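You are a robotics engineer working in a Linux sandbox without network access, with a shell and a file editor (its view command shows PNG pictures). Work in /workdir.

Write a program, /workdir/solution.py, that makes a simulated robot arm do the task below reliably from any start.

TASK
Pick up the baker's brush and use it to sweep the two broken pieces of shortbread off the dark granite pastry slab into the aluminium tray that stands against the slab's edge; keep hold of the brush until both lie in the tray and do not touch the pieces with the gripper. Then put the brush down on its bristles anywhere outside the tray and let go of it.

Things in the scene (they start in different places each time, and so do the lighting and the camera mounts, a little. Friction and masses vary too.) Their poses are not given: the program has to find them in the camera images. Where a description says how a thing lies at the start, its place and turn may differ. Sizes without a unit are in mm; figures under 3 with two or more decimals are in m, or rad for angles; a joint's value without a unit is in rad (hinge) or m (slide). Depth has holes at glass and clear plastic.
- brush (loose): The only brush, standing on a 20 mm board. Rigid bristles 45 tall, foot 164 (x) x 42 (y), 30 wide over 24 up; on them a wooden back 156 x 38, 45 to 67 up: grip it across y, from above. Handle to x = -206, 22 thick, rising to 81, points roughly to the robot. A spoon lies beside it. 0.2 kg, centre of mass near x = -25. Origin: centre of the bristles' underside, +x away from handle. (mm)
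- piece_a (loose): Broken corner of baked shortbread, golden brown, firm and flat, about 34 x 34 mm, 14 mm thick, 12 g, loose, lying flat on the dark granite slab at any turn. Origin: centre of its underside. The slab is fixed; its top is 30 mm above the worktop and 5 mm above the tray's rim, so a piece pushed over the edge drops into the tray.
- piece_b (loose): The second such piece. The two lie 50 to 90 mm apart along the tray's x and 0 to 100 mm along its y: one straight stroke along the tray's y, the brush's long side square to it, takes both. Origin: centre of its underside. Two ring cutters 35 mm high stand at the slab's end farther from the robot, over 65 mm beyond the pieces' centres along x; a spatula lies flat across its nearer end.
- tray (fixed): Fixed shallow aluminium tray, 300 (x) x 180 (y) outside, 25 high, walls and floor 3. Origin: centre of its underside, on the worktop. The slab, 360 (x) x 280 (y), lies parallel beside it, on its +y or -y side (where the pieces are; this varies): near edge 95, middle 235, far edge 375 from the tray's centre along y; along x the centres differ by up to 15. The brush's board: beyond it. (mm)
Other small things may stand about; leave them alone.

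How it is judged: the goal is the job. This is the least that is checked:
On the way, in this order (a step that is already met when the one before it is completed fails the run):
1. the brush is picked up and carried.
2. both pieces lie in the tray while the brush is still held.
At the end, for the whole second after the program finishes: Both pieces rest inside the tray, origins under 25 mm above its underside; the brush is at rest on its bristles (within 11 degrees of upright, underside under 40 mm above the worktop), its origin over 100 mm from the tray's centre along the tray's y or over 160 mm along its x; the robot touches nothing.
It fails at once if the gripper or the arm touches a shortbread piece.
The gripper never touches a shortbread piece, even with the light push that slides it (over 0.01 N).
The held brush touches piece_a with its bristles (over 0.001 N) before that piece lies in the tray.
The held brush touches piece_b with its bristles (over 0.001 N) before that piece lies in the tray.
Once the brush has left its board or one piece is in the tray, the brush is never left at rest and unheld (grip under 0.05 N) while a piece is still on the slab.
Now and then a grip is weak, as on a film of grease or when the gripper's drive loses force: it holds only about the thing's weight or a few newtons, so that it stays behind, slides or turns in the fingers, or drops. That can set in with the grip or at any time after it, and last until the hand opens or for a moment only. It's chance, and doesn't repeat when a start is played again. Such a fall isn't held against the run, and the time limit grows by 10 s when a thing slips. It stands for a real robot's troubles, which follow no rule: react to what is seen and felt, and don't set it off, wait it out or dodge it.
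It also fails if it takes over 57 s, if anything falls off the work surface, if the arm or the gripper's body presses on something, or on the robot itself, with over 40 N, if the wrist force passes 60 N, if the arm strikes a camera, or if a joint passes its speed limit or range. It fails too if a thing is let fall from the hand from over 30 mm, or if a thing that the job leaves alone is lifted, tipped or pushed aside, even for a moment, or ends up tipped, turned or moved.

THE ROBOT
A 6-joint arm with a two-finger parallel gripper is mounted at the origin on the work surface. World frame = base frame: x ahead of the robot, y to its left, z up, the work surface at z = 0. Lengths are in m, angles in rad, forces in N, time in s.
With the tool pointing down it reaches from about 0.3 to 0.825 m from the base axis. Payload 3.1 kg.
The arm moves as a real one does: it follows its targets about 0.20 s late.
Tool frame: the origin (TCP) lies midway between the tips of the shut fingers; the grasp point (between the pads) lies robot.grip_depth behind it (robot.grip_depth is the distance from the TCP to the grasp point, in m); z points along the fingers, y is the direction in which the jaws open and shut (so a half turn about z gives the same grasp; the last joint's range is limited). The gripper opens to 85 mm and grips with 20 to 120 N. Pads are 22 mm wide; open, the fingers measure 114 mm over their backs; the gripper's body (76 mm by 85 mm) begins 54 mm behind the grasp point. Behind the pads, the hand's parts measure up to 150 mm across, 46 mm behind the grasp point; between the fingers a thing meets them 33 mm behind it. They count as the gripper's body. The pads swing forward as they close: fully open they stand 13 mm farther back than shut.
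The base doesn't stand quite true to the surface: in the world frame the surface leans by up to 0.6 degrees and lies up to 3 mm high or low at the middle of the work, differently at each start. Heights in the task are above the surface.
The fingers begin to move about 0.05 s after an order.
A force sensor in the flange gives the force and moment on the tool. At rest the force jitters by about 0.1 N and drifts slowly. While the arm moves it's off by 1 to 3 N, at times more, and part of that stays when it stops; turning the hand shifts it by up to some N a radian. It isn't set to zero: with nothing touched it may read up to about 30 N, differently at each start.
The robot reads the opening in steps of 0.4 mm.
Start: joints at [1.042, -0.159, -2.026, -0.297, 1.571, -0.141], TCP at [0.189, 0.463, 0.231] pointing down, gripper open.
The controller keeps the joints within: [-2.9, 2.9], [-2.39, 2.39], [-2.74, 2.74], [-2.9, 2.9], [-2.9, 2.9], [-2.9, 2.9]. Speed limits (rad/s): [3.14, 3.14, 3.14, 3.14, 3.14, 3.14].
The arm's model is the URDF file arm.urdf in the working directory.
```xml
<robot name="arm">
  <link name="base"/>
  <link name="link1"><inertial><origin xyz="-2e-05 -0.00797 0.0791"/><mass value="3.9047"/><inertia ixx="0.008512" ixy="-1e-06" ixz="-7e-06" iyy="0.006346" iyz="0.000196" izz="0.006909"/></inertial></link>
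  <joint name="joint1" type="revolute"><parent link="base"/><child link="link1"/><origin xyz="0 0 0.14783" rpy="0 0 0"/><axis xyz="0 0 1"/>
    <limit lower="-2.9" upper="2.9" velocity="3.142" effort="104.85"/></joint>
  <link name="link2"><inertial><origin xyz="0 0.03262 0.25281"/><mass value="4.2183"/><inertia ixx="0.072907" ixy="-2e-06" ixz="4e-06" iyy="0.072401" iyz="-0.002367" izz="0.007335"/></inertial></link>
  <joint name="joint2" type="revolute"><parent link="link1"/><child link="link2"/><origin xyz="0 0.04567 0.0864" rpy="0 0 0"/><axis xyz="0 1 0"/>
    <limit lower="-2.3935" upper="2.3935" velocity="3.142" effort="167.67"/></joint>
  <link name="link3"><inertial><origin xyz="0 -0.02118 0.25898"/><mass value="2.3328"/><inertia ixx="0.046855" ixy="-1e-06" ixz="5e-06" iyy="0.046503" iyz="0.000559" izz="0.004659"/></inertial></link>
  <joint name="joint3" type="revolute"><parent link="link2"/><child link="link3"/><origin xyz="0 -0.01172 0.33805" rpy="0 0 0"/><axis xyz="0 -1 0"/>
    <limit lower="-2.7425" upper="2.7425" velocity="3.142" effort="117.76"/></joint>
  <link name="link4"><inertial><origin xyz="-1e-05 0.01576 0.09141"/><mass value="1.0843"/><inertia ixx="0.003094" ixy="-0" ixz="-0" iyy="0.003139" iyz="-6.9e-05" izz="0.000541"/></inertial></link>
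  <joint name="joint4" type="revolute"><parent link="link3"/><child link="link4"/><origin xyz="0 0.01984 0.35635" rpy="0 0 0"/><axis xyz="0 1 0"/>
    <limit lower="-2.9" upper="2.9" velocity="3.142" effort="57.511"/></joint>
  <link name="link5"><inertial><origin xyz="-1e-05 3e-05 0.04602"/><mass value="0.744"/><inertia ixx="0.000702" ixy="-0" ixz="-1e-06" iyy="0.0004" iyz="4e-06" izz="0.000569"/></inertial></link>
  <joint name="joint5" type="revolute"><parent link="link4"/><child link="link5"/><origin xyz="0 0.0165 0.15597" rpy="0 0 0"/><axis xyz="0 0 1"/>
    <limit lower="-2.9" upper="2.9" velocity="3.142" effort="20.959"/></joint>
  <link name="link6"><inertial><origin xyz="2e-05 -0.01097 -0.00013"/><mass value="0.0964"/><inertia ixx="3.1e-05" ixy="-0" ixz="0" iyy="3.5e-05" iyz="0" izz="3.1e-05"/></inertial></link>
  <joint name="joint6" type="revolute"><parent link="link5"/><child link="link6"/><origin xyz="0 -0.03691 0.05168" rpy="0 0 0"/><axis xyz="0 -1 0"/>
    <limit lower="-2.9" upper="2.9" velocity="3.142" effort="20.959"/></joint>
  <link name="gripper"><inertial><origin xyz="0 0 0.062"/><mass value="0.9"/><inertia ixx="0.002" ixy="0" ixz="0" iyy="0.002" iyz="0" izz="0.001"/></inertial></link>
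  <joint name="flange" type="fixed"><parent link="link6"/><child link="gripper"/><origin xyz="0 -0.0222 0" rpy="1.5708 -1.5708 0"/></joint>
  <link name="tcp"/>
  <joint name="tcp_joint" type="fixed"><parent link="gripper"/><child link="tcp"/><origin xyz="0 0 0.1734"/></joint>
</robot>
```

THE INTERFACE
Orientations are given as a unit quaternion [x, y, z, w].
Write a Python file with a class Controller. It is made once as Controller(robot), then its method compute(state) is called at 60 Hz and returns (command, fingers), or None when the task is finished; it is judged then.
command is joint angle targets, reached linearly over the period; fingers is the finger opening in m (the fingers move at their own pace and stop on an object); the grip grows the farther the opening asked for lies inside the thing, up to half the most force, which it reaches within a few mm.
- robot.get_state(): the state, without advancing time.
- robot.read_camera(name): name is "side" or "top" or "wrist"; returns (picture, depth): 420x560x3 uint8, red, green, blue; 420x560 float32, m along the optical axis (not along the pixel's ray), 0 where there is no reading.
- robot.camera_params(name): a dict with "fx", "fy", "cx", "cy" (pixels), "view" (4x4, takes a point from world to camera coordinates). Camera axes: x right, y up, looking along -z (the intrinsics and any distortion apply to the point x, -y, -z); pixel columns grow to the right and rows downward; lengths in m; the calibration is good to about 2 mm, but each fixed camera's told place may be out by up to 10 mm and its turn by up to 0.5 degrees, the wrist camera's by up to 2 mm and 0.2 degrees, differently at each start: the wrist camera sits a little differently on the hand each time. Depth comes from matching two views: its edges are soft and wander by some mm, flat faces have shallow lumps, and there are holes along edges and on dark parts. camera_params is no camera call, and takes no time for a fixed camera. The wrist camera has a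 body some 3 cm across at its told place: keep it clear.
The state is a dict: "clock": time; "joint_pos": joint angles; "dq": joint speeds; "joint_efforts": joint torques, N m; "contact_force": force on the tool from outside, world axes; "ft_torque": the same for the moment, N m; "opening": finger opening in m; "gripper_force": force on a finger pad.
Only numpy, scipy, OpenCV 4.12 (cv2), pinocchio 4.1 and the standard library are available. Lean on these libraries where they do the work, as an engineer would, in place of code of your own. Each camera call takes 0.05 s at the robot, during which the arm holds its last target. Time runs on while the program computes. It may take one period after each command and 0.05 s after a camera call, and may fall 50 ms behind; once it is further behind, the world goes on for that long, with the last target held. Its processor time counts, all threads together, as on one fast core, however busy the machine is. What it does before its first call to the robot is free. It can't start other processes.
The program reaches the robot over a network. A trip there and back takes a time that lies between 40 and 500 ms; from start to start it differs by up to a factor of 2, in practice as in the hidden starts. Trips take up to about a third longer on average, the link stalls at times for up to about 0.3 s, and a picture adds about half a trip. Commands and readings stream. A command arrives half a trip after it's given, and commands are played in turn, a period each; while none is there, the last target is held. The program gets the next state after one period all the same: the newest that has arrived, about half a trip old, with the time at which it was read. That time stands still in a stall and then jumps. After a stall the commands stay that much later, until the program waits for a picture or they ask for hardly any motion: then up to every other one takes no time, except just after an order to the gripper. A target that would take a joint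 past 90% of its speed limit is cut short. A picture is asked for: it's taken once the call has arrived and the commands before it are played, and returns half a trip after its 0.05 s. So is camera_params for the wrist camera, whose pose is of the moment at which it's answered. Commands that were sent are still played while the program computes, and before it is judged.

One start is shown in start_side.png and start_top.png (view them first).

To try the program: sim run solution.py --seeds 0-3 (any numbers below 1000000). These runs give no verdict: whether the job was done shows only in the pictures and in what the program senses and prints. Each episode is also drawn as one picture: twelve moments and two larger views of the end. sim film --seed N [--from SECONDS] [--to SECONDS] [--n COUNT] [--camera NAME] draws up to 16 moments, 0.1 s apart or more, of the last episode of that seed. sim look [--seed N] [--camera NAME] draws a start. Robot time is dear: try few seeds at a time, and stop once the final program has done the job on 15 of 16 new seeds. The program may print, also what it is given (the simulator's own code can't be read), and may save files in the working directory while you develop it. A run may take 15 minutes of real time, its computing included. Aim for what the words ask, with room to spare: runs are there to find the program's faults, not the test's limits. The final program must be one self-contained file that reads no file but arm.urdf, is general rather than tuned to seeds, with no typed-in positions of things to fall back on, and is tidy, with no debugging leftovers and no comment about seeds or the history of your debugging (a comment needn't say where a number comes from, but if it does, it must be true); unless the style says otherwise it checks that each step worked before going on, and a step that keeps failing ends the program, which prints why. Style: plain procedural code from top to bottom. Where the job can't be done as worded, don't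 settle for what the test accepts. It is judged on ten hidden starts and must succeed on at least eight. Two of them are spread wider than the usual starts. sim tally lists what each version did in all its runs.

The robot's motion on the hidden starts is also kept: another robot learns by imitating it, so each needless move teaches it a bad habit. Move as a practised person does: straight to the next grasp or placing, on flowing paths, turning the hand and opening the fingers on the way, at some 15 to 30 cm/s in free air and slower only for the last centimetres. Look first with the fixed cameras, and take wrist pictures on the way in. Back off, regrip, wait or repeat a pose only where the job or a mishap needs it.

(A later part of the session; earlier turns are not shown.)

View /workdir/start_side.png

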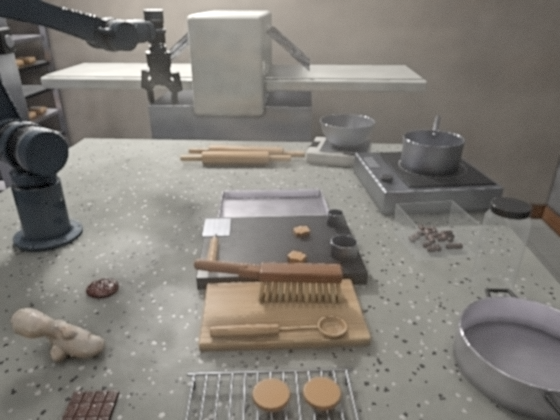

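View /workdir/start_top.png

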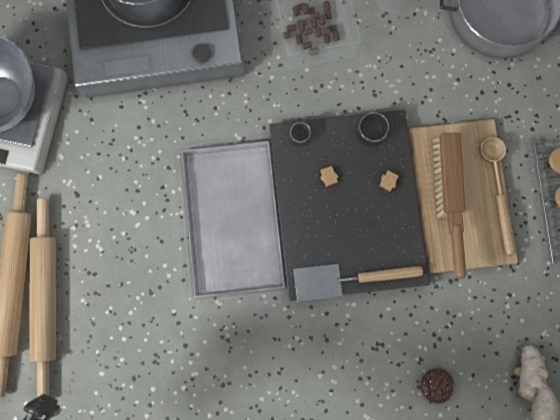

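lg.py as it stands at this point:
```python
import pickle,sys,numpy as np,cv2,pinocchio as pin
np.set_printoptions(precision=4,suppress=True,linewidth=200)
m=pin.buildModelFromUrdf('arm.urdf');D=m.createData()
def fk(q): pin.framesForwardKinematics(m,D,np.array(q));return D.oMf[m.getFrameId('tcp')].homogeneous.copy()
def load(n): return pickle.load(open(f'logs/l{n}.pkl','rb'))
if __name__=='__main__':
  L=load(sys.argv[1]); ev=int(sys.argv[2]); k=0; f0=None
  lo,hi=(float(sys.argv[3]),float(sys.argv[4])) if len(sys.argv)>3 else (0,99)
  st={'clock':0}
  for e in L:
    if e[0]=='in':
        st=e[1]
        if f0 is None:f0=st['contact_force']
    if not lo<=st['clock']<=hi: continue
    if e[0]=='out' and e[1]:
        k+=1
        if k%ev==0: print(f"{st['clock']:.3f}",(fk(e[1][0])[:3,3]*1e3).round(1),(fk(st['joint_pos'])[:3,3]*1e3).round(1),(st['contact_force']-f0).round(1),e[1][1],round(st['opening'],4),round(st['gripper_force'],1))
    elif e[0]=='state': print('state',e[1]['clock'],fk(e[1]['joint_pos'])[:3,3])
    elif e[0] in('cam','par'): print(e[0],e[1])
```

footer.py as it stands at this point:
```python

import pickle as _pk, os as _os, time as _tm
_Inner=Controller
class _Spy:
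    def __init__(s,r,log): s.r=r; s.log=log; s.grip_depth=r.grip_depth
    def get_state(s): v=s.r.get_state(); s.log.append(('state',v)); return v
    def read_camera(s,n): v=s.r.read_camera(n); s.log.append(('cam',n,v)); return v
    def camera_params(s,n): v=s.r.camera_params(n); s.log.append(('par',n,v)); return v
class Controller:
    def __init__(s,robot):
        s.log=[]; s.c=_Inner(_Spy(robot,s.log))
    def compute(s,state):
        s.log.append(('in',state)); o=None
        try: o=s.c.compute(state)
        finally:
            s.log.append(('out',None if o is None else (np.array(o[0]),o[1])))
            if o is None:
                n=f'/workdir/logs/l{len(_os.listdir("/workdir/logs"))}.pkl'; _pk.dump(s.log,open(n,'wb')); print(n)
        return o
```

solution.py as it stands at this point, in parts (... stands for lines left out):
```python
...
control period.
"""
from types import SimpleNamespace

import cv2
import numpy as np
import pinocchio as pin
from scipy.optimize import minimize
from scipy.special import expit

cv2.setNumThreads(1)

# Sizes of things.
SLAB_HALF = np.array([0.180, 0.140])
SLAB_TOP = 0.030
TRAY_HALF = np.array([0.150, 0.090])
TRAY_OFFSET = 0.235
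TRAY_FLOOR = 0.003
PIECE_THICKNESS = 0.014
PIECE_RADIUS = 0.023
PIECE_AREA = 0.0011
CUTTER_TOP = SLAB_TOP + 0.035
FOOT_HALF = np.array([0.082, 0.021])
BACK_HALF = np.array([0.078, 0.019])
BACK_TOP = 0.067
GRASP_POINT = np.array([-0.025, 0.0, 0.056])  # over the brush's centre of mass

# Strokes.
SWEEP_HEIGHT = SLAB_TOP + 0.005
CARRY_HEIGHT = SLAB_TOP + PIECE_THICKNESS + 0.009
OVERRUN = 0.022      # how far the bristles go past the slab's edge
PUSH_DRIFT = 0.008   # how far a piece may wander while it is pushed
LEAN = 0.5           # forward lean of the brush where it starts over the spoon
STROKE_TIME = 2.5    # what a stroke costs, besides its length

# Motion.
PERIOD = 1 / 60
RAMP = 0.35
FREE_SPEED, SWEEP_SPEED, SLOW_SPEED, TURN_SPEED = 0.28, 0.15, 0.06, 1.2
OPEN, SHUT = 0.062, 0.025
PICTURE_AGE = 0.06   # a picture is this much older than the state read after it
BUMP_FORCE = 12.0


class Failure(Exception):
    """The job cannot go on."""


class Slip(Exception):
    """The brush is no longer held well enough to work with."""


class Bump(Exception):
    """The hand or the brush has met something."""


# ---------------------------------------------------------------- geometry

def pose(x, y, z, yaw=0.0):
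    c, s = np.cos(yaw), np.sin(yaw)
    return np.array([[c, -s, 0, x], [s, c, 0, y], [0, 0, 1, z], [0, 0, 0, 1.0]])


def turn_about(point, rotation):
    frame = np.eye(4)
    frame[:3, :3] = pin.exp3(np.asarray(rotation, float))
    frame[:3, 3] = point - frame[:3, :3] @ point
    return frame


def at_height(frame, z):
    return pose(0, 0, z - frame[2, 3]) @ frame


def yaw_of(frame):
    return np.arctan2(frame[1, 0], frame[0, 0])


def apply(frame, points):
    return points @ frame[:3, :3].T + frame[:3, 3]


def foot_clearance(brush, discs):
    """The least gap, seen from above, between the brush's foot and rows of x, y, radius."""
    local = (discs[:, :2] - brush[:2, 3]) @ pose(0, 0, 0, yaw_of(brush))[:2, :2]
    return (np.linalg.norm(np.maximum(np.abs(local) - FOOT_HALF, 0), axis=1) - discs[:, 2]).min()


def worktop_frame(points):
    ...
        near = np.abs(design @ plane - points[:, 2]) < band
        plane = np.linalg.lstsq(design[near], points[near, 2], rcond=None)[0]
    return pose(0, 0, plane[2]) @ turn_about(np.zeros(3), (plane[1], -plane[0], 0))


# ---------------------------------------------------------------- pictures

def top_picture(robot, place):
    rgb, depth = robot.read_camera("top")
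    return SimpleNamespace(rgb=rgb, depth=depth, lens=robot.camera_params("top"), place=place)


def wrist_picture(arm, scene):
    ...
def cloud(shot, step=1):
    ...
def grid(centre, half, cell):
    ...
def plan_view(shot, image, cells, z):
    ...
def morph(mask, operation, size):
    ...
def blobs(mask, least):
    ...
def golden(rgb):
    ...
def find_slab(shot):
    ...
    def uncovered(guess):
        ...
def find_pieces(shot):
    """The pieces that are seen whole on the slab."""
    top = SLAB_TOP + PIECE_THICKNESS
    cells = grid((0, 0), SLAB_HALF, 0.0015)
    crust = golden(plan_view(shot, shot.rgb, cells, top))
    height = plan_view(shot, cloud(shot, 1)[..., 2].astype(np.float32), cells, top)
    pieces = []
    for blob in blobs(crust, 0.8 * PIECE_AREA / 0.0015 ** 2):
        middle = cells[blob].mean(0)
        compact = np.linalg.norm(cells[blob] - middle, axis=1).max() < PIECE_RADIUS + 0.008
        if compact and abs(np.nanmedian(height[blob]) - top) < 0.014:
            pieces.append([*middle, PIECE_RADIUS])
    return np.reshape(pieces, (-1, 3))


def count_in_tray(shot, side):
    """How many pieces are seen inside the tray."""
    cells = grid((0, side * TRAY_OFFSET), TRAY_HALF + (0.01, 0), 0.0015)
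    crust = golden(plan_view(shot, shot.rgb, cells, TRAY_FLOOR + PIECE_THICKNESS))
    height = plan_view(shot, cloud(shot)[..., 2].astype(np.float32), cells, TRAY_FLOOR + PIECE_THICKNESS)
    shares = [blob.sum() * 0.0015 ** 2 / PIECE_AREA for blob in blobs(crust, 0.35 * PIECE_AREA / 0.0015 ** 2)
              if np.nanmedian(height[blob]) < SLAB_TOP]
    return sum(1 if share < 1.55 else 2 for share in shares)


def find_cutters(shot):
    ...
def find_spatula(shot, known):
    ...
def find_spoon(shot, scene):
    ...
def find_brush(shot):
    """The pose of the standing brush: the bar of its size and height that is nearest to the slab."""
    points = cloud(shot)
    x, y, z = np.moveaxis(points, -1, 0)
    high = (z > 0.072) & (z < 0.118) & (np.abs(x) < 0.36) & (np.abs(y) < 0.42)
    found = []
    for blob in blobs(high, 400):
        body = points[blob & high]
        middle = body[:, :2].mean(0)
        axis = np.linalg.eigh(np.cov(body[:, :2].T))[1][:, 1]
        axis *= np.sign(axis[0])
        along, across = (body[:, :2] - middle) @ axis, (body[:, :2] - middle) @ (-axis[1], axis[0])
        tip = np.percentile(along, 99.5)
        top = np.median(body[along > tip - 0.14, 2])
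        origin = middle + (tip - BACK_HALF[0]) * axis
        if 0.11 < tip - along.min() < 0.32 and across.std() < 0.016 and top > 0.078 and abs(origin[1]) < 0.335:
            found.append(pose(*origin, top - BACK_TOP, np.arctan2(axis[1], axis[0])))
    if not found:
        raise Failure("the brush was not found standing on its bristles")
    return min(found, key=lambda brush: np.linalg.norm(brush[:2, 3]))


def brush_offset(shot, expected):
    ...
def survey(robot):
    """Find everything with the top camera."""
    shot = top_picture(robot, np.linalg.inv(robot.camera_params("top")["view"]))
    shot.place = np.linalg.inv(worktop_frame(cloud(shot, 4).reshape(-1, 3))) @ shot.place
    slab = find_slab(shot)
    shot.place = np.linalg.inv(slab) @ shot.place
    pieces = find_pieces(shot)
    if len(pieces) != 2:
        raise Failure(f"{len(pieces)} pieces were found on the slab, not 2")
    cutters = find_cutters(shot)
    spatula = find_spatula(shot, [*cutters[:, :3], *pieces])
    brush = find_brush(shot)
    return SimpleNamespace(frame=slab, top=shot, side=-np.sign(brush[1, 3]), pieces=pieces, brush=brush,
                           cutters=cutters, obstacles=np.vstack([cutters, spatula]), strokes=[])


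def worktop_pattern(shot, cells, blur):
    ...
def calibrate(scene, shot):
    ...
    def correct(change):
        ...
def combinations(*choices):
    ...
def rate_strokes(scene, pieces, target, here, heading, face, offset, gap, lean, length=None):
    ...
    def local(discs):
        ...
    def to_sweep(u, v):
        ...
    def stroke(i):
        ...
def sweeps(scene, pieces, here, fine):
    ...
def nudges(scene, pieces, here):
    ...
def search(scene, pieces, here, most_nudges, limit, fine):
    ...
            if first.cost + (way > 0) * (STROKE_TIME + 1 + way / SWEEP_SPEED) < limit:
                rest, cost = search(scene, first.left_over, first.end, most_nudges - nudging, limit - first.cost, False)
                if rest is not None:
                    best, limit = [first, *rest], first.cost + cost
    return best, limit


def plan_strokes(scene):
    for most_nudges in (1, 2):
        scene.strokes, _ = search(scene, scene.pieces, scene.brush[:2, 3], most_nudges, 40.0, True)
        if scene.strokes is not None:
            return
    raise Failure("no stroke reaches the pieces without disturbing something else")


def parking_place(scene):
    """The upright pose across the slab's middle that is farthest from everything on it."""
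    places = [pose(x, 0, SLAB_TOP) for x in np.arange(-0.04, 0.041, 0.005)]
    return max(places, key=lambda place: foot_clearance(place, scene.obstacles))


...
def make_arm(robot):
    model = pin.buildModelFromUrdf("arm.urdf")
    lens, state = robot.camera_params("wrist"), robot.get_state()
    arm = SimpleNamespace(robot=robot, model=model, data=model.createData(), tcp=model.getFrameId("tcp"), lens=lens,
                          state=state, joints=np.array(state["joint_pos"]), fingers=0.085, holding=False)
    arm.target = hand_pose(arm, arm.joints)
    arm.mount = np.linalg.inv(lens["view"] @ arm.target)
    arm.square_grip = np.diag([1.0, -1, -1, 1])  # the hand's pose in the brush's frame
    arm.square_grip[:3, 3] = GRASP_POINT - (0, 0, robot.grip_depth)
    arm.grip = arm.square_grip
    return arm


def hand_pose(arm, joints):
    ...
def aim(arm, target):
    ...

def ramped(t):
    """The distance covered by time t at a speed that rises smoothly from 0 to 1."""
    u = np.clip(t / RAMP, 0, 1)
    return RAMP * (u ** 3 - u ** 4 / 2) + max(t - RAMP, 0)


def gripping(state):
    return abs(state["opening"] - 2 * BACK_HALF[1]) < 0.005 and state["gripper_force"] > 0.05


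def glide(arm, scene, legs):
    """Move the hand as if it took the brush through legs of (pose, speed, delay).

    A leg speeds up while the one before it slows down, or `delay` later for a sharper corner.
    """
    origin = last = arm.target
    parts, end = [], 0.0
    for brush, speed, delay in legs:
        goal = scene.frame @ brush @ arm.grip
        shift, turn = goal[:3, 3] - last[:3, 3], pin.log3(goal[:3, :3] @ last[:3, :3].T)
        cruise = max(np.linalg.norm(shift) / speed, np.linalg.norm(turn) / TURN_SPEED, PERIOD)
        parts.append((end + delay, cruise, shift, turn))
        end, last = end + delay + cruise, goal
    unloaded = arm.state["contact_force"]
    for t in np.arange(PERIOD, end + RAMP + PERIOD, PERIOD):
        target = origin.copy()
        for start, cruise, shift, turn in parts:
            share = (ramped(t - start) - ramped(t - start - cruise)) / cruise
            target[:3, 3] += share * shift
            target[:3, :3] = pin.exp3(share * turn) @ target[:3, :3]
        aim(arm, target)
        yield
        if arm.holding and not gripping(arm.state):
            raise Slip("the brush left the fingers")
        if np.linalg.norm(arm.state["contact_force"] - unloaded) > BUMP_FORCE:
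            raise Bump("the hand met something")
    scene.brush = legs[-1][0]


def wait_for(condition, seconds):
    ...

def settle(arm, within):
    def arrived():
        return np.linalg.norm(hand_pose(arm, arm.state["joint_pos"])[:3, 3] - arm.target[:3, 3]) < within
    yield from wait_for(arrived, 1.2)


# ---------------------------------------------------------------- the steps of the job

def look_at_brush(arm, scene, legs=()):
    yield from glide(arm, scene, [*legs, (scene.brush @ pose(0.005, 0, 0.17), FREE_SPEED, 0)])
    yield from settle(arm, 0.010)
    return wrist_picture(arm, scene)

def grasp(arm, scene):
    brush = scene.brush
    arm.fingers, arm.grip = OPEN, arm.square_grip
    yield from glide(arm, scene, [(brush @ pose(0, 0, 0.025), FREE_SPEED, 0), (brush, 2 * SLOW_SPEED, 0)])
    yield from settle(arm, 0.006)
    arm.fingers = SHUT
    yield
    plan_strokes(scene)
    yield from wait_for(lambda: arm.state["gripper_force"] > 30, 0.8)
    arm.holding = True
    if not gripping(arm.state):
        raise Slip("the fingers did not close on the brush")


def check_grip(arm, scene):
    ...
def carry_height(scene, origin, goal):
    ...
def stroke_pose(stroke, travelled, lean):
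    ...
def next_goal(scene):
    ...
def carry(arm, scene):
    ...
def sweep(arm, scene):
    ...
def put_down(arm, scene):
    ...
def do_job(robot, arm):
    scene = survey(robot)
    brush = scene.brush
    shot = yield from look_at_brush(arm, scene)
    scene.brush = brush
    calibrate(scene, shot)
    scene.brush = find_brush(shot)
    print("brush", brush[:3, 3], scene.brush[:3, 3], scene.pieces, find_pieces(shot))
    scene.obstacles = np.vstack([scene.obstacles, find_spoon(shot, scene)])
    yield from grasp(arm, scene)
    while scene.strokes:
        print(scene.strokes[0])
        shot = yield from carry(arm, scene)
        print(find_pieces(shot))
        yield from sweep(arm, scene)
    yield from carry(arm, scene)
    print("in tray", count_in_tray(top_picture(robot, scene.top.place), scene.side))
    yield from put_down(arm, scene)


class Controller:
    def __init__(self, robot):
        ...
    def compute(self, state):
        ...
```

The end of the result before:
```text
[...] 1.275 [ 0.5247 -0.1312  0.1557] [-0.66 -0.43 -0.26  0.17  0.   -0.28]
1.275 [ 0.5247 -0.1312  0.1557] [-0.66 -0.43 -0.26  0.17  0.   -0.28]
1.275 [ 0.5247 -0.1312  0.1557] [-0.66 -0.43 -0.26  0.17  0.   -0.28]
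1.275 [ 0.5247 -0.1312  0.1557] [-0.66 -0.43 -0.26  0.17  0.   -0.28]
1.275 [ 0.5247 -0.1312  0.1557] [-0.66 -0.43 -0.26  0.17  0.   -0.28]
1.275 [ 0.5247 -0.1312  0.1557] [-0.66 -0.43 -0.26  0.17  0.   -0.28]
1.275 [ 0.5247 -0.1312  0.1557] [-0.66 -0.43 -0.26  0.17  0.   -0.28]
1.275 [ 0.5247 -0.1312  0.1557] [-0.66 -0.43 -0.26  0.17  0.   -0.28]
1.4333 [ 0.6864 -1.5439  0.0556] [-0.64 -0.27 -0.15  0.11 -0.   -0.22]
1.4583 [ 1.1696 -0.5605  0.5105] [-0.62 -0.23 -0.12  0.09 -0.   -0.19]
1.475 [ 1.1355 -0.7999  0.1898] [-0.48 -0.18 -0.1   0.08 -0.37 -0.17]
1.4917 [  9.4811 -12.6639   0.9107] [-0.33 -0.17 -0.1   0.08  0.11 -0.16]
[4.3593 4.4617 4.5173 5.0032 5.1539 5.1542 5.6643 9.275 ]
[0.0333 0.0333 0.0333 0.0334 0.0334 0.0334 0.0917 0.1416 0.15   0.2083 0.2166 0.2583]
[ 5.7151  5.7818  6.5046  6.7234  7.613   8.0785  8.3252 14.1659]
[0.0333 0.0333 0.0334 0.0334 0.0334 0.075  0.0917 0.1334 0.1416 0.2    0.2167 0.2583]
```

```bash
cd /workdir; cat > t3.py <<'E'
from lg import *; import solution as S, time, t1
from types import SimpleNamespace as NS
from scipy.interpolate import CubicHermiteSpline as H
L=load(0); par=[e[2] for e in L if e[0]=='par' and e[1]=='wrist'][0]; st=[e[1] for e in L if e[0]=='state'][1]
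M=np.linalg.inv(par['view']@fk(st['joint_pos']))
tp=[e[2] for e in L if e[0]=='par' and e[1]=='top'][0]; ti=[e[2] for e in L if e[0]=='cam' and e[1]=='top'][0]
W=[i for i,e in enumerate(L) if e[0]=='cam' and e[1]=='wrist']
ref=None
for i,ages in ((W[1],[0]),(W[0],[.03,.06,.08,.1,.12,.14])):
  for a in ages:
    sc=S.survey(t1.R({'top':(*ti,tp)})); s=L[i+1][1]; p=L[i-1][1]
    q=H([p['clock'],s['clock']],[p['joint_pos'],s['joint_pos']],[p['dq'],s['dq']])(s['clock']-a)
    sh=NS(rgb=L[i][2][0],depth=L[i][2][1],lens=par,place=np.linalg.inv(sc.frame)@fk(q)@M)
    S.calibrate(sc,sh)
    if ref is None: ref=sc.frame
    d=np.linalg.inv(ref)@sc.frame; print(a,s['clock']-p['clock'],S.apply(d,np.array([0,.25,0]))-(0,.25,0),pin.log3(d[:3,:3]))
print(s['dq'],p['dq'])
# pose that camera_params reports while moving vs. the encoders
k=[i for i,e in enumerate(L) if e[0]=='par' and e[1]=='wrist'][1]
print(np.linalg.inv(L[k][2]['view']@fk(L[k+1][1]['joint_pos']))-M)
E
OMP_NUM_THREADS=1 python3 t3.py
```

```text
0 0.125 [ 0.  0. -0.] [-0.  0. -0.]
0.03 0.13329999999999997 [ 0.0044 -0.0034 -0.0003] [-0.0018 -0.0015 -0.0162]
0.06 0.13329999999999997 [ 0.001  -0.0003 -0.0003] [-0.0005 -0.0003 -0.0045]
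0.08 0.13329999999999997 [-0.0018  0.0025 -0.0002] [0.0008 0.0006 0.0053]
0.1 0.13329999999999997 [-0.005   0.0057 -0.0001] [0.0021 0.0014 0.0163]
0.12 0.13329999999999997 [-0.0085  0.0092  0.    ] [0.003  0.002  0.0291]
0.14 0.13329999999999997 [-0.0123  0.0129  0.0002] [0.0031 0.0022 0.0435]
[-0.0829  0.1188  0.1031 -0.0316  0.0514  0.1546] [-0.3747  0.2492  0.2218 -0.0249 -0.0012  0.3555]
[[ 0.  0. -0.  0.]
 [-0. -0. -0. -0.]
 [-0. -0. -0. -0.]
 [ 0.  0.  0.  0.]]
```

```bash
cd /workdir; python3 - <<'E'
s=open('solution.py').read()
def rep(a,b):
    global s
    assert s.count(a)==1,a
    s=s.replace(a,b)
rep("from types import SimpleNamespace\n","from collections import deque\nfrom types import SimpleNamespace\n")
rep("from scipy.optimize","from scipy.interpolate import CubicHermiteSpline\nfrom scipy.optimize")
rep("SLAB_TOP = 0.030\n","SLAB_TOP = 0.030\nBOARD_TOP = 0.020\n")
rep("CARRY_HEIGHT = SLAB_TOP + PIECE_THICKNESS + 0.009\n","CARRY_HEIGHT = SLAB_TOP + PIECE_THICKNESS + 0.009\nLIFT_HEIGHT = CUTTER_TOP + 0.010\n")
rep("PICTURE_AGE = 0.06   #","PICTURE_AGE = 0.065  #")
rep("BUMP_FORCE = 12.0\n","BUMP_FORCE = 12.0\nFIRM_GRIP = 30.0\nMOST_TRIES = 4\n")
a=s.index('class Slip'); b=s.index('# ---------------------------------------------------------------- geometry')
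s=s[:a]+'''class Slip(Exception):
    """The brush is no longer held well enough to work with."""


class Bump(Exception):
    """The hand or the brush has met something."""


'''+s[b:]
a=s.index('def top_picture'); b=s.index('def cloud')
s=s[:a]+'''def top_picture(robot, lens, place):
    rgb, depth = robot.read_camera("top")
    return SimpleNamespace(rgb=rgb, depth=depth, lens=lens, place=place)


def wrist_picture(arm, scene):
    """A wrist picture; the arm may still be coming to rest, so its pose is interpolated."""
    rgb, depth = arm.robot.read_camera("wrist")
    before, arm.state = arm.state, arm.robot.get_state()
    joints, moment = arm.state["joint_pos"], arm.state["clock"] - PICTURE_AGE
    if moment > before["clock"]:
        path = CubicHermiteSpline(*([before[key], arm.state[key]] for key in ("clock", "joint_pos", "dq")))
        joints = path(moment)
    place = np.linalg.inv(scene.frame) @ hand_pose(arm, joints) @ arm.mount
    return SimpleNamespace(rgb=rgb, depth=depth, lens=arm.lens, place=place)


'''+s[b:]
rep('''    shot = top_picture(robot, np.linalg.inv(robot.camera_params("top")["view"]))
''','''    lens = robot.camera_params("top")
    shot = top_picture(robot, lens, np.linalg.inv(lens["view"]))
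''')
rep('''    brush = find_brush(shot)
    return SimpleNamespace(frame=slab, top=shot, side=-np.sign(brush[1, 3]), pieces=pieces, brush=brush,
                           cutters=cutters, obstacles=np.vstack([cutters, spatula]), strokes=[])''','''    brush, _ = find_brush(shot)
    return SimpleNamespace(frame=slab, top=shot, side=-np.sign(brush[1, 3]), pieces=pieces, brush=brush,
                           obstacles=np.vstack([cutters, spatula]), strokes=[])''')
rep('''"""The pose of the standing brush: the bar of its size and height that is nearest to the slab."""''',
    '''"""The standing brush, the bar of its size nearest to the slab: its pose, and whether its tip is in view."""''')
rep("(z < 0.118) & (np.abs(x)","(z < 0.125) & (np.abs(x)")
rep('''            found.append(pose(*origin, top - BACK_TOP, np.arctan2(axis[1], axis[0])))''','''            found.append((pose(*origin, top - BACK_TOP, np.arctan2(axis[1], axis[0])), not blob[:4].any()))''')
rep("key=lambda brush: np.linalg.norm(brush[:2, 3]))","key=lambda item: np.linalg.norm(item[0][:2, 3]))")
rep('''blobs(crust, 0.35 * PIECE_AREA / 0.0015 ** 2)
              if np.nanmedian(height[blob]) < SLAB_TOP]''','''blobs(crust, 0.25 * PIECE_AREA / 0.0015 ** 2)
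              if np.nanmedian(height[blob]) < 0.055 and side * cells[blob][:, 1].mean() > SLAB_HALF[1] + 0.014]''')
rep('"""How many pieces are seen inside the tray."""','"""How many pieces are seen inside the tray; one may stand on edge, and two may touch."""')
rep("cloud(shot, 1)[..., 2].astype","cloud(shot)[..., 2].astype")
rep('''holding=False)
''','''holding=False,
                          forces=deque([state["contact_force"]], maxlen=5))
''')
rep('''def gripping(state):
    return abs(state["opening"] - 2 * BACK_HALF[1]) < 0.005 and state["gripper_force"] > 0.05
''','''def sense(arm, state):
    if state["clock"] > arm.state["clock"]:
        arm.forces.append(state["contact_force"])
    arm.state = state


def brush_in_fingers(arm):
    return arm.state["opening"] > 2 * BACK_HALF[1] - 0.007
''')
rep('unloaded = arm.state["contact_force"]','unloaded = np.median(arm.forces, axis=0)')
rep("not gripping(arm.state):\n            raise Slip(\"the brush left","not brush_in_fingers(arm):\n            raise Slip(\"the brush left")
rep('np.linalg.norm(arm.state["contact_force"] - unloaded)','np.linalg.norm(np.median(arm.forces, axis=0) - unloaded)')
rep("    scene.brush = legs[-1][0]\n","")
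a=s.index('# ---------------------------------------------------------------- the steps of the job')
s=s[:a]+'''def brush_pose(arm, scene, hand):
    """Where the brush is if it is held by the hand at a pose."""
    return np.linalg.inv(scene.frame) @ hand @ np.linalg.inv(arm.grip)


# ---------------------------------------------------------------- the steps of the job

def look_from_above(arm, scene, height):
    """Bring the empty hand over the brush and take a wrist picture."""
    arm.grip = arm.square_grip
    yield from glide(arm, scene, [(upright(scene.brush, scene.brush[2, 3] + height) @ pose(0.005, 0, 0), FREE_SPEED, 0)])
    yield from settle(arm, 0.008)
    return wrist_picture(arm, scene)


def locate_brush(arm, scene, shot):
    """Find the brush in a wrist picture, looking again if its tip is cut off."""
    for _ in range(MOST_TRIES):
        scene.brush, whole = find_brush(shot)
        if whole:
            return shot
        scene.brush = scene.brush @ pose(0.015, 0, 0)
        shot = yield from look_from_above(arm, scene, 0.17)
    raise Failure("the brush's tip does not come into view")


def grasp(arm, scene):
    arm.fingers = OPEN
    yield from glide(arm, scene, [(scene.brush @ pose(0, 0, 0.025), FREE_SPEED, 0), (scene.brush, 2 * SLOW_SPEED, 0)])
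    yield from settle(arm, 0.006)
    for _ in range(MOST_TRIES):
        arm.fingers = SHUT
        yield
        if scene.pieces is not None and not scene.strokes:
            plan_strokes(scene, scene.brush)  # while the fingers close
        if (yield from wait_for(lambda: arm.state["gripper_force"] > FIRM_GRIP and brush_in_fingers(arm), 0.8)):
            arm.holding = True
            return
        if not brush_in_fingers(arm):
            raise Slip("the fingers missed the brush")
        print("The grip is weak; gripping again.")
        yield from let_go(arm)
    raise Failure("the gripper does not grip firmly")


def let_go(arm):
    arm.holding, arm.fingers = False, OPEN
    if not (yield from wait_for(lambda: arm.state["opening"] > 0.046, 1.5)):
        raise Failure("the fingers do not open")


def measure_grip(arm, scene):
    """See how the brush sits in the hand and allow for it; returns the picture and how far it has moved."""
    shot = wrist_picture(arm, scene)
    offset = brush_offset(shot, shot.place @ np.linalg.inv(arm.square_grip @ arm.mount))
    if offset is None or not brush_in_fingers(arm):
        arm.holding = False
        raise Slip("the brush left the fingers")
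    grip = np.linalg.inv(pose(0, 0, offset[0]) @ turn_about(GRASP_POINT, (0, offset[1], 0))) @ arm.square_grip
    moved, arm.grip = grip_change(arm.grip, grip), grip
    return shot, moved


def grip_change(old, new):
    """The most that an end of the bristles moves from one grip to another."""
    ends = np.outer((1, -1), (FOOT_HALF[0], 0, 0))
    return np.linalg.norm(apply(np.linalg.inv(old), ends) - apply(np.linalg.inv(new), ends), axis=1).max()


def support_under(scene, brush):
    """The height of the slab or the board if the brush could be stood down on it here, else None."""
    x, y, _ = apply(brush, GRASP_POINT)
    if foot_clearance(brush, things_about(scene)) > 0.003:
        if abs(x) < SLAB_HALF[0] - 0.03 and abs(y) < SLAB_HALF[1] - 0.015:
            return SLAB_TOP
        if abs(x) < 0.11 and 0.040 < -scene.side * y - SLAB_HALF[1] < 0.165:
            return BOARD_TOP
    return None


def check_grip(arm, scene):
    """Go on with a brush that has shifted a little; regrip one that slides on or hangs by its edge."""
    shot, moved = measure_grip(arm, scene)
    if moved > 0.003 and scene.strokes:
        shot, moved = measure_grip(arm, scene)
        unsound = moved > 0.0015 or grip_change(arm.square_grip, arm.grip) > 0.013
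        if unsound and support_under(scene, brush_pose(arm, scene, arm.target)):
            raise Slip("the brush slides in the fingers")
    return shot


def things_about(scene):
    """The obstacles, and the pieces with some room around them."""
    pieces = [] if scene.pieces is None else scene.pieces
    return np.vstack([scene.obstacles, *([*piece, SLAB_TOP + PIECE_THICKNESS] for piece in pieces)])


def clear_height(scene, origin, goal):
    """How high the bristles must be on the way between two poses."""
    things, height = things_about(scene), SWEEP_HEIGHT + 0.003
    for x, y, yaw in np.linspace(*([*end[:2, 3], yaw_of(end)] for end in (origin, goal)), 15):
        near = foot_gaps(pose(x, y, 0, yaw), things) < 0.008
        height = max(height, things[near, 3].max(initial=0) + 0.010)
    return min(height, LIFT_HEIGHT)


def carry(arm, scene, goal):
    """Lift the brush as far as is needed and bring it over a pose, checking the grip on the way."""
    brush = brush_pose(arm, scene, arm.target)
    height = max(clear_height(scene, brush, goal), CARRY_HEIGHT if scene.strokes else goal[2, 3])
    lift = LIFT_HEIGHT if brush[2, 3] < SLAB_TOP + 0.0025 else height
    if brush[2, 3] < lift - 0.004:
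        yield from glide(arm, scene, [(upright(brush, lift), FREE_SPEED, 0)])
        check_grip(arm, scene)
    yield from glide(arm, scene, [(pose(0, 0, max(height - max(goal[2, 3], SWEEP_HEIGHT), 0)) @ goal, FREE_SPEED, 0)])
    return check_grip(arm, scene)


def stroke_pose(stroke, travelled, lean):
    """The brush some way along a stroke, leaning forward about the front edge of its foot."""
    place = stroke.start + travelled * stroke.ahead
    edge = np.r_[place + FOOT_HALF[1] * stroke.ahead, SWEEP_HEIGHT]
    axis = np.array([-stroke.ahead[1], stroke.ahead[0], 0])
    return turn_about(edge, lean * axis) @ pose(*place, SWEEP_HEIGHT, stroke.yaw)


def pieces_as_planned(scene, shot):
    """Whether the pieces in view lie where the plan has them; if not, correct their places."""
    agreed = True
    for seen in find_pieces(shot):
        misses = np.linalg.norm(scene.pieces[:, :2] - seen[:2], axis=1)
        nearest = misses.argmin()
        if scene.pieces[nearest, 2] - PIECE_RADIUS + 0.007 < misses[nearest] < 0.045:
            scene.pieces[nearest], agreed = seen, False
    return agreed


def sweep(arm, scene):
    """Make the next stroke; if another follows, back off and lift."""
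    stroke = scene.strokes.pop(0)
    legs = [(stroke_pose(stroke, 0, stroke.lean), 2 * SLOW_SPEED, 0)]
    if stroke.lean:
        clear = min(0.045, stroke.run / 3)
        legs += [(stroke_pose(stroke, clear, LEAN), SWEEP_SPEED, 0.25),
                 (stroke_pose(stroke, (clear + stroke.run) / 2, LEAN / 2), SWEEP_SPEED, 0)]
    legs.append((stroke_pose(stroke, stroke.run, 0), SWEEP_SPEED, 0 if stroke.lean else 0.25))
    if scene.strokes:
        back = 0.045 if len(stroke.left_over) < len(scene.pieces) else 0.020
        legs.append((upright(stroke_pose(stroke, stroke.run - back, 0), CARRY_HEIGHT), SWEEP_SPEED, RAMP))
    scene.pieces = None
    yield from glide(arm, scene, legs)
    scene.pieces = stroke.left_over
    if scene.strokes:
        check_grip(arm, scene)


def count_pieces(arm, scene, shots=()):
    """Take the pieces' places from a new top picture and other shots; False unless both are seen."""
    top = top_picture(arm.robot, scene.top.lens, scene.top.place)
    missing, pieces = 2 - count_in_tray(top, scene.side), []
    for shot in (top, *shots) if missing else ():
        pieces += [p for p in find_pieces(shot) if all(np.linalg.norm(p - q) > PIECE_RADIUS for q in pieces)]
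    if len(pieces) == missing:
        scene.pieces, scene.strokes = np.reshape(pieces, (-1, 3)), []
    return len(pieces) == missing


def count_from_aside(arm, scene):
    """Take the brush over its board, where the arm hides nothing, and find the pieces again."""
    yield from carry(arm, scene, pose(0, -scene.side * 0.25, LIFT_HEIGHT))
    if not count_pieces(arm, scene):
        raise Failure("a piece is neither on the slab nor in the tray")


def clear_slab(arm, scene):
    """Sweep until both pieces are seen in the tray; ends with the brush over its parking place."""
    for _ in range(MOST_TRIES):
        if scene.pieces is None:
            yield from count_from_aside(arm, scene)
        if not scene.strokes:
            plan_strokes(scene, brush_pose(arm, scene, arm.target))
        while scene.strokes:
            shot = yield from carry(arm, scene, stroke_pose(scene.strokes[0], 0, scene.strokes[0].lean))
            if pieces_as_planned(scene, shot):
                yield from sweep(arm, scene)
            else:
                plan_strokes(scene, brush_pose(arm, scene, arm.target))
        yield from carry(arm, scene, parking_place(scene))
        if not count_pieces(arm, scene):
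            scene.pieces = None
            yield from count_from_aside(arm, scene)
        if not len(scene.pieces):
            return
        print("A piece is still on the slab; sweeping again.")
    raise Failure("a piece stays on the slab")


def put_down(arm, scene):
    """Stand the brush down where it is, and let go."""
    brush = brush_pose(arm, scene, arm.target)
    level = support_under(scene, brush)
    if level is None:
        raise Failure("there is no room to stand the brush down")
    scene.brush = upright(brush, level)
    legs = [(upright(brush, level + 0.008), 3 * SLOW_SPEED, 0)] if brush[2, 3] > level + 0.012 else []
    yield from glide(arm, scene, [*legs, (scene.brush, SLOW_SPEED, 0)])
    yield from settle(arm, 0.002)
    yield from let_go(arm)


def withdraw(arm, scene):
    """Raise the open hand and see that the brush stands."""
    arm.grip = arm.square_grip
    yield from glide(arm, scene, [(scene.brush @ pose(0, 0, 0.07), FREE_SPEED, 0)])
    offset = brush_offset(wrist_picture(arm, scene), scene.brush)
    if offset is None or abs(offset[0]) > 0.008 or abs(offset[1]) > 0.1:
        raise Slip("the brush does not stand as it was put")


def recover(arm, scene, mishap):
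    """Get back to a firmly held brush or to an empty hand above it, and see where things are now."""
    hand = hand_pose(arm, arm.state["joint_pos"])
    scene.strokes = []
    if isinstance(mishap, Bump):
        arm.joints, arm.target = np.array(arm.state["joint_pos"]), hand
        yield from wait_for(lambda: False, RAMP)
        arm.forces.clear()
        arm.forces.append(arm.state["contact_force"])
        if arm.holding:
            scene.pieces = None
            return
    elif arm.holding and brush_in_fingers(arm):
        yield from put_down(arm, scene)
        hand = arm.target
    yield from let_go(arm)
    arm.grip = arm.square_grip
    scene.brush = upright(brush_pose(arm, scene, hand), SLAB_TOP)
    shot = yield from look_from_above(arm, scene, 0.11)
    shot = yield from locate_brush(arm, scene, shot)
    if not count_pieces(arm, scene, [shot]):
        scene.pieces = None


def job_is_done(arm, scene):
    """Whether the pieces are in the tray and the brush stands free on the slab or the board."""
    if arm.holding or scene.pieces is None or len(scene.pieces):
        return False
    level = support_under(scene, scene.brush)
    return level is not None and abs(scene.brush[2, 3] - level) < 0.004


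def do_job(arm):
    scene = survey(arm.robot)
    shot = yield from look_from_above(arm, scene, 0.17)
    calibrate(scene, shot)
    shot = yield from locate_brush(arm, scene, shot)
    scene.obstacles = np.vstack([scene.obstacles, find_spoon(shot, scene)])
    mishap = None
    for _ in range(MOST_TRIES + 1):
        try:
            if mishap:
                yield from recover(arm, scene, mishap)
            if not job_is_done(arm, scene):
                if not arm.holding:
                    yield from grasp(arm, scene)
                yield from clear_slab(arm, scene)
                yield from put_down(arm, scene)
                yield from withdraw(arm, scene)
            print("Both pieces lie in the tray and the brush is put down.")
            return
        except (Slip, Bump) as event:
            print(f"At {arm.state['clock']:.1f} s {event}.")
            mishap = event
    raise Failure("too many mishaps")


class Controller:
    def __init__(self, robot):
        self.arm = make_arm(robot)
        self.steps = do_job(self.arm)

    def compute(self, state):
        sense(self.arm, state)
        try:
            next(self.steps)
        except StopIteration:
            return None
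        except (Failure, Bump) as reason:
            print(f"Stopped: {reason}.")
            return None
        return self.arm.joints, self.arm.fingers
'''
rep('''def at_height(frame, z):
    return pose(0, 0, z - frame[2, 3]) @ frame
''','''def upright(frame, z):
    return pose(*frame[:2, 3], z, yaw_of(frame))
''')
rep('''def foot_clearance(brush, discs):
    """The least gap, seen''','''def foot_gaps(brush, discs):
    """The gaps, seen''')
rep("return (np.linalg.norm(np.maximum(np.abs(local) - FOOT_HALF, 0), axis=1) - discs[:, 2]).min()","return np.linalg.norm(np.maximum(np.abs(local) - FOOT_HALF, 0), axis=1) - discs[:, 2]")
rep("foot_clearance(place, scene.obstacles)","foot_gaps(place, scene.obstacles).min()")
rep("foot_clearance(brush, things_about(scene))","foot_gaps(brush, things_about(scene)).min()")
rep("pose(x, 0, SLAB_TOP) for x","pose(x, 0, SWEEP_HEIGHT) for x")
rep("def plan_strokes(scene):","def plan_strokes(scene, brush):")
rep("scene.pieces, scene.brush[:2, 3], most","scene.pieces, brush[:2, 3], most")
rep('"""The obstacles, and the pieces with some room around them."""','"""The obstacles and the pieces, as cylinders."""')
open('solution.py','w').write(s)
E
cat > footer.py <<'E'

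import pickle as _pk, os as _os, copy as _cp
_Inner=Controller; _LOG=[]; _SC=[None]
_survey=survey
def survey(robot):
    _SC[0]=_survey(robot); return _SC[0]
_plan=plan_strokes
def plan_strokes(scene,brush):
    _plan(scene,brush); _LOG.append(('plan',_cp.deepcopy(vars(scene))))
    print('plan',(scene.pieces[:,:2]*1e3).round().tolist(),'side',scene.side,[f'c{s.cost:.1f} yaw{s.yaw:.2f} lean{s.lean} run{s.run:.3f} left{len(s.left_over)}' for s in scene.strokes])
_mg=measure_grip
def measure_grip(arm,scene):
    r=_mg(arm,scene)
    if r[1]>.0015: print('grip moved',arm.state['clock'],round(r[1],4))
    return r
class _Spy:
    def __init__(s,r,log): s.r=r; s.log=log; s.grip_depth=r.grip_depth
    def get_state(s): v=s.r.get_state(); s.log.append(('state',v)); return v
    def read_camera(s,n): v=s.r.read_camera(n); s.log.append(('cam',n,v)); return v
    def camera_params(s,n): v=s.r.camera_params(n); s.log.append(('par',n,v)); return v
class Controller:
    def __init__(s,robot):
        s.log=_LOG; s.log.clear(); s.c=_Inner(_Spy(robot,s.log))
    def compute(s,state):
        s.log.append(('in',state)); o=None
        try: o=s.c.compute(state)
        finally:
            s.log.append(('out',None if o is None else (np.array(o[0]),o[1]),s.c.arm.holding,s.c.arm.grip))
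            if o is None:
                s.log.append(('scene',_SC[0] and vars(_SC[0])))
                n=f'/workdir/logs/l{len(_os.listdir("/workdir/logs"))}.pkl'; _pk.dump(s.log,open(n,'wb')); print(n)
        return o
E
cat > clr.py <<'E'
# real clearances from joint logs, and a picture of plan + last top picture
from lg import *; import solution as S, t1
from types import SimpleNamespace as NS
gx,gy=np.meshgrid(np.linspace(-.082,.082,83),np.linspace(-.021,.021,22)); foot=np.c_[gx.ravel(),gy.ravel(),0*gx.ravel()]
o=[]
for n in sys.argv[1:]:
    L=load(n); sc=NS(**L[-1][1]); B=[];F=[]
    for e in L:
        if e[0]=='in': st=e[1]; F.append(st['contact_force'])
        if e[0]=='out' and e[2]: B.append((st['clock'],np.linalg.inv(sc.frame)@fk(st['joint_pos'])@np.linalg.inv(e[3]),np.linalg.norm(st['dq']),st['gripper_force']))
    best={'cut':1,'spat':1,'spoon':1}; zs=[]
    ob=sc.obstacles; kinds={'cut':ob[:,3]>.06,'spat':abs(ob[:,3]-.052)<1e-6}; kinds['spoon']=~(kinds['cut']|kinds['spat'])
    for t,b,v,g in B:
        P=S.apply(b,foot); d=np.hypot(np.maximum(np.linalg.norm(P[:,None,:2]-ob[:,:2],axis=2)-ob[:,2],0),np.maximum(P[:,2:]-ob[:,3],0)).min(0)
        for k in best: best[k]=min(best[k],d[kinds[k]].min(initial=1))
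        on=(abs(P[:,:2])<S.SLAB_HALF).all(1)
        if on.any() and t<B[-1][0]-.9: zs.append(P[on,2].min()-.03)
    zs=np.array(zs or [1]); lo=zs[zs<.012] if (zs<.012).any() else zs
    F=np.array(F); from scipy.ndimage import median_filter as mf
    print(n,{k:round(v*1e3,1) for k,v in best.items()},'gap min/med %.1f %.1f'%(zs.min()*1e3,np.median(lo)*1e3),'release z %.1f'%(B[-1][1][2,3]*1e3-30),'F %.1f'%np.linalg.norm(mf(F,(5,1))-F[0],axis=1).max(),'min grip %.0f'%min(b[3] for b in B))
    p=NS(**[e[1] for e in L if e[0]=='plan'][0]); last=[e[2] for e in L if e[0]=='cam' and e[1]=='top'][-1]
    p.top=NS(**vars(p.top)); p.top.rgb=last[0]
    def f(im,px):
        for t,b,v,g in B[::12]:
            c=S.apply(b,np.array([[1,1,0],[1,-1,0],[-1,-1,0],[-1,1,0]])*[.082,.021,0])
            if b[2,3]<.046: cv2.polylines(im,[np.array([px(q) for q in c])],True,(0,255,255))
    im=t1.draw(p,f).copy(); cv2.putText(im,n,(5,25),0,.8,(0,0,255),2); o.append(im)
while len(o)%4: o.append(o[0]*0)
cv2.imwrite('m.png',np.vstack([np.hstack(o[i:i+4]) for i in range(0,len(o),4)]))
E
cat solution.py footer.py > dev.py; for s in 7 4 15 32; do sim run dev.py --seeds $s; done; python3 clr.py 3 4 5 6
```

View /workdir/m.png

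```text
seed 7: ran (14.06 s, 0.18 s of it while the program computed)
  peaks (forces smoothed over 0.04 s; joint_speed as a share of its limit): {'wrist_N': 4.72, 'joint_speed': 0.24}
  printed:
    plan [[54.0, -103.0], [-35.0, -110.0]] side 1.0 ['c5.3 yaw0.00 lean0.0 run0.311 left0']
    grip moved 6.1417 0.0016
    Both pieces lie in the tray and the brush is put down.
    /workdir/logs/l3.pkl
seed 7 drawn, picture: /workdir/pics/film_12_7.png
1 run
seed 4: ran (16.88 s, 0.61 s of it while the program computed)
  peaks (forces smoothed over 0.04 s; joint_speed as a share of its limit): {'wrist_N': 5.55, 'joint_speed': 0.24}
  printed:
    plan [[107.0, -9.0], [-41.0, 32.0]] side -1.0 ['c6.7 yaw0.00 lean0.0 run0.081 left2', 'c5.5 yaw0.00 lean0 run0.228 left0']
    Both pieces lie in the tray and the brush is put down.
    /workdir/logs/l4.pkl
seed 4 drawn, picture: /workdir/pics/film_13_4.png
1 run
seed 15: ran (17.66 s, 0.27 s of it while the program computed)
  peaks (forces smoothed over 0.04 s; joint_speed as a share of its limit): {'wrist_N': 4.32, 'joint_speed': 0.49}
  printed:
    plan [[-20.0, -21.0], [-13.0, 78.0]] side 1.0 ['c6.0 yaw-1.05 lean0.0 run0.081 left2', 'c5.5 yaw-0.30 lean0 run0.200 left0']
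    plan [[-14.0, 70.0], [36.0, 11.0]] side 1.0 ['c5.1 yaw-0.30 lean0 run0.205 left0']
    Both pieces lie in the tray and the brush is put down.
    /workdir/logs/l5.pkl
seed 15 drawn, picture: /workdir/pics/film_14_15.png
1 run
seed 32: ran (18.53 s, 0.25 s of it while the program computed)
  peaks (forces smoothed over 0.04 s; joint_speed as a share of its limit): {'wrist_N': 5.45, 'joint_speed': 0.28}
  printed:
    plan [[-78.0, -110.0], [-67.0, 23.0]] side 1.0 ['c5.2 yaw0.00 lean0 run0.178 left1', 'c6.9 yaw-0.10 lean0.0 run0.307 left0']
    Stopped: a piece is neither on the slab nor in the tray.
    /workdir/logs/l6.pkl
seed 32 drawn, picture: /workdir/pics/film_15_32.png
1 run
3 {'cut': np.float64(20.1), 'spat': np.float64(42.3), 'spoon': 1000.0} gap min/med 0.5 5.0 release z 3.2 F 4.7 min grip 63
4 {'cut': np.float64(11.7), 'spat': np.float64(37.6), 'spoon': np.float64(34.5)} gap min/med 1.4 5.0 release z 1.6 F 7.4 min grip 62
5 {'cut': np.float64(19.8), 'spat': np.float64(35.4), 'spoon': 1000.0} gap min/med 1.4 4.6 release z 2.2 F 5.6 min grip 63
6 {'cut': np.float64(26.6), 'spat': np.float64(10.3), 'spoon': 1000.0} gap min/med 1.1 4.8 release z 46.5 F 6.7 min grip 62
```

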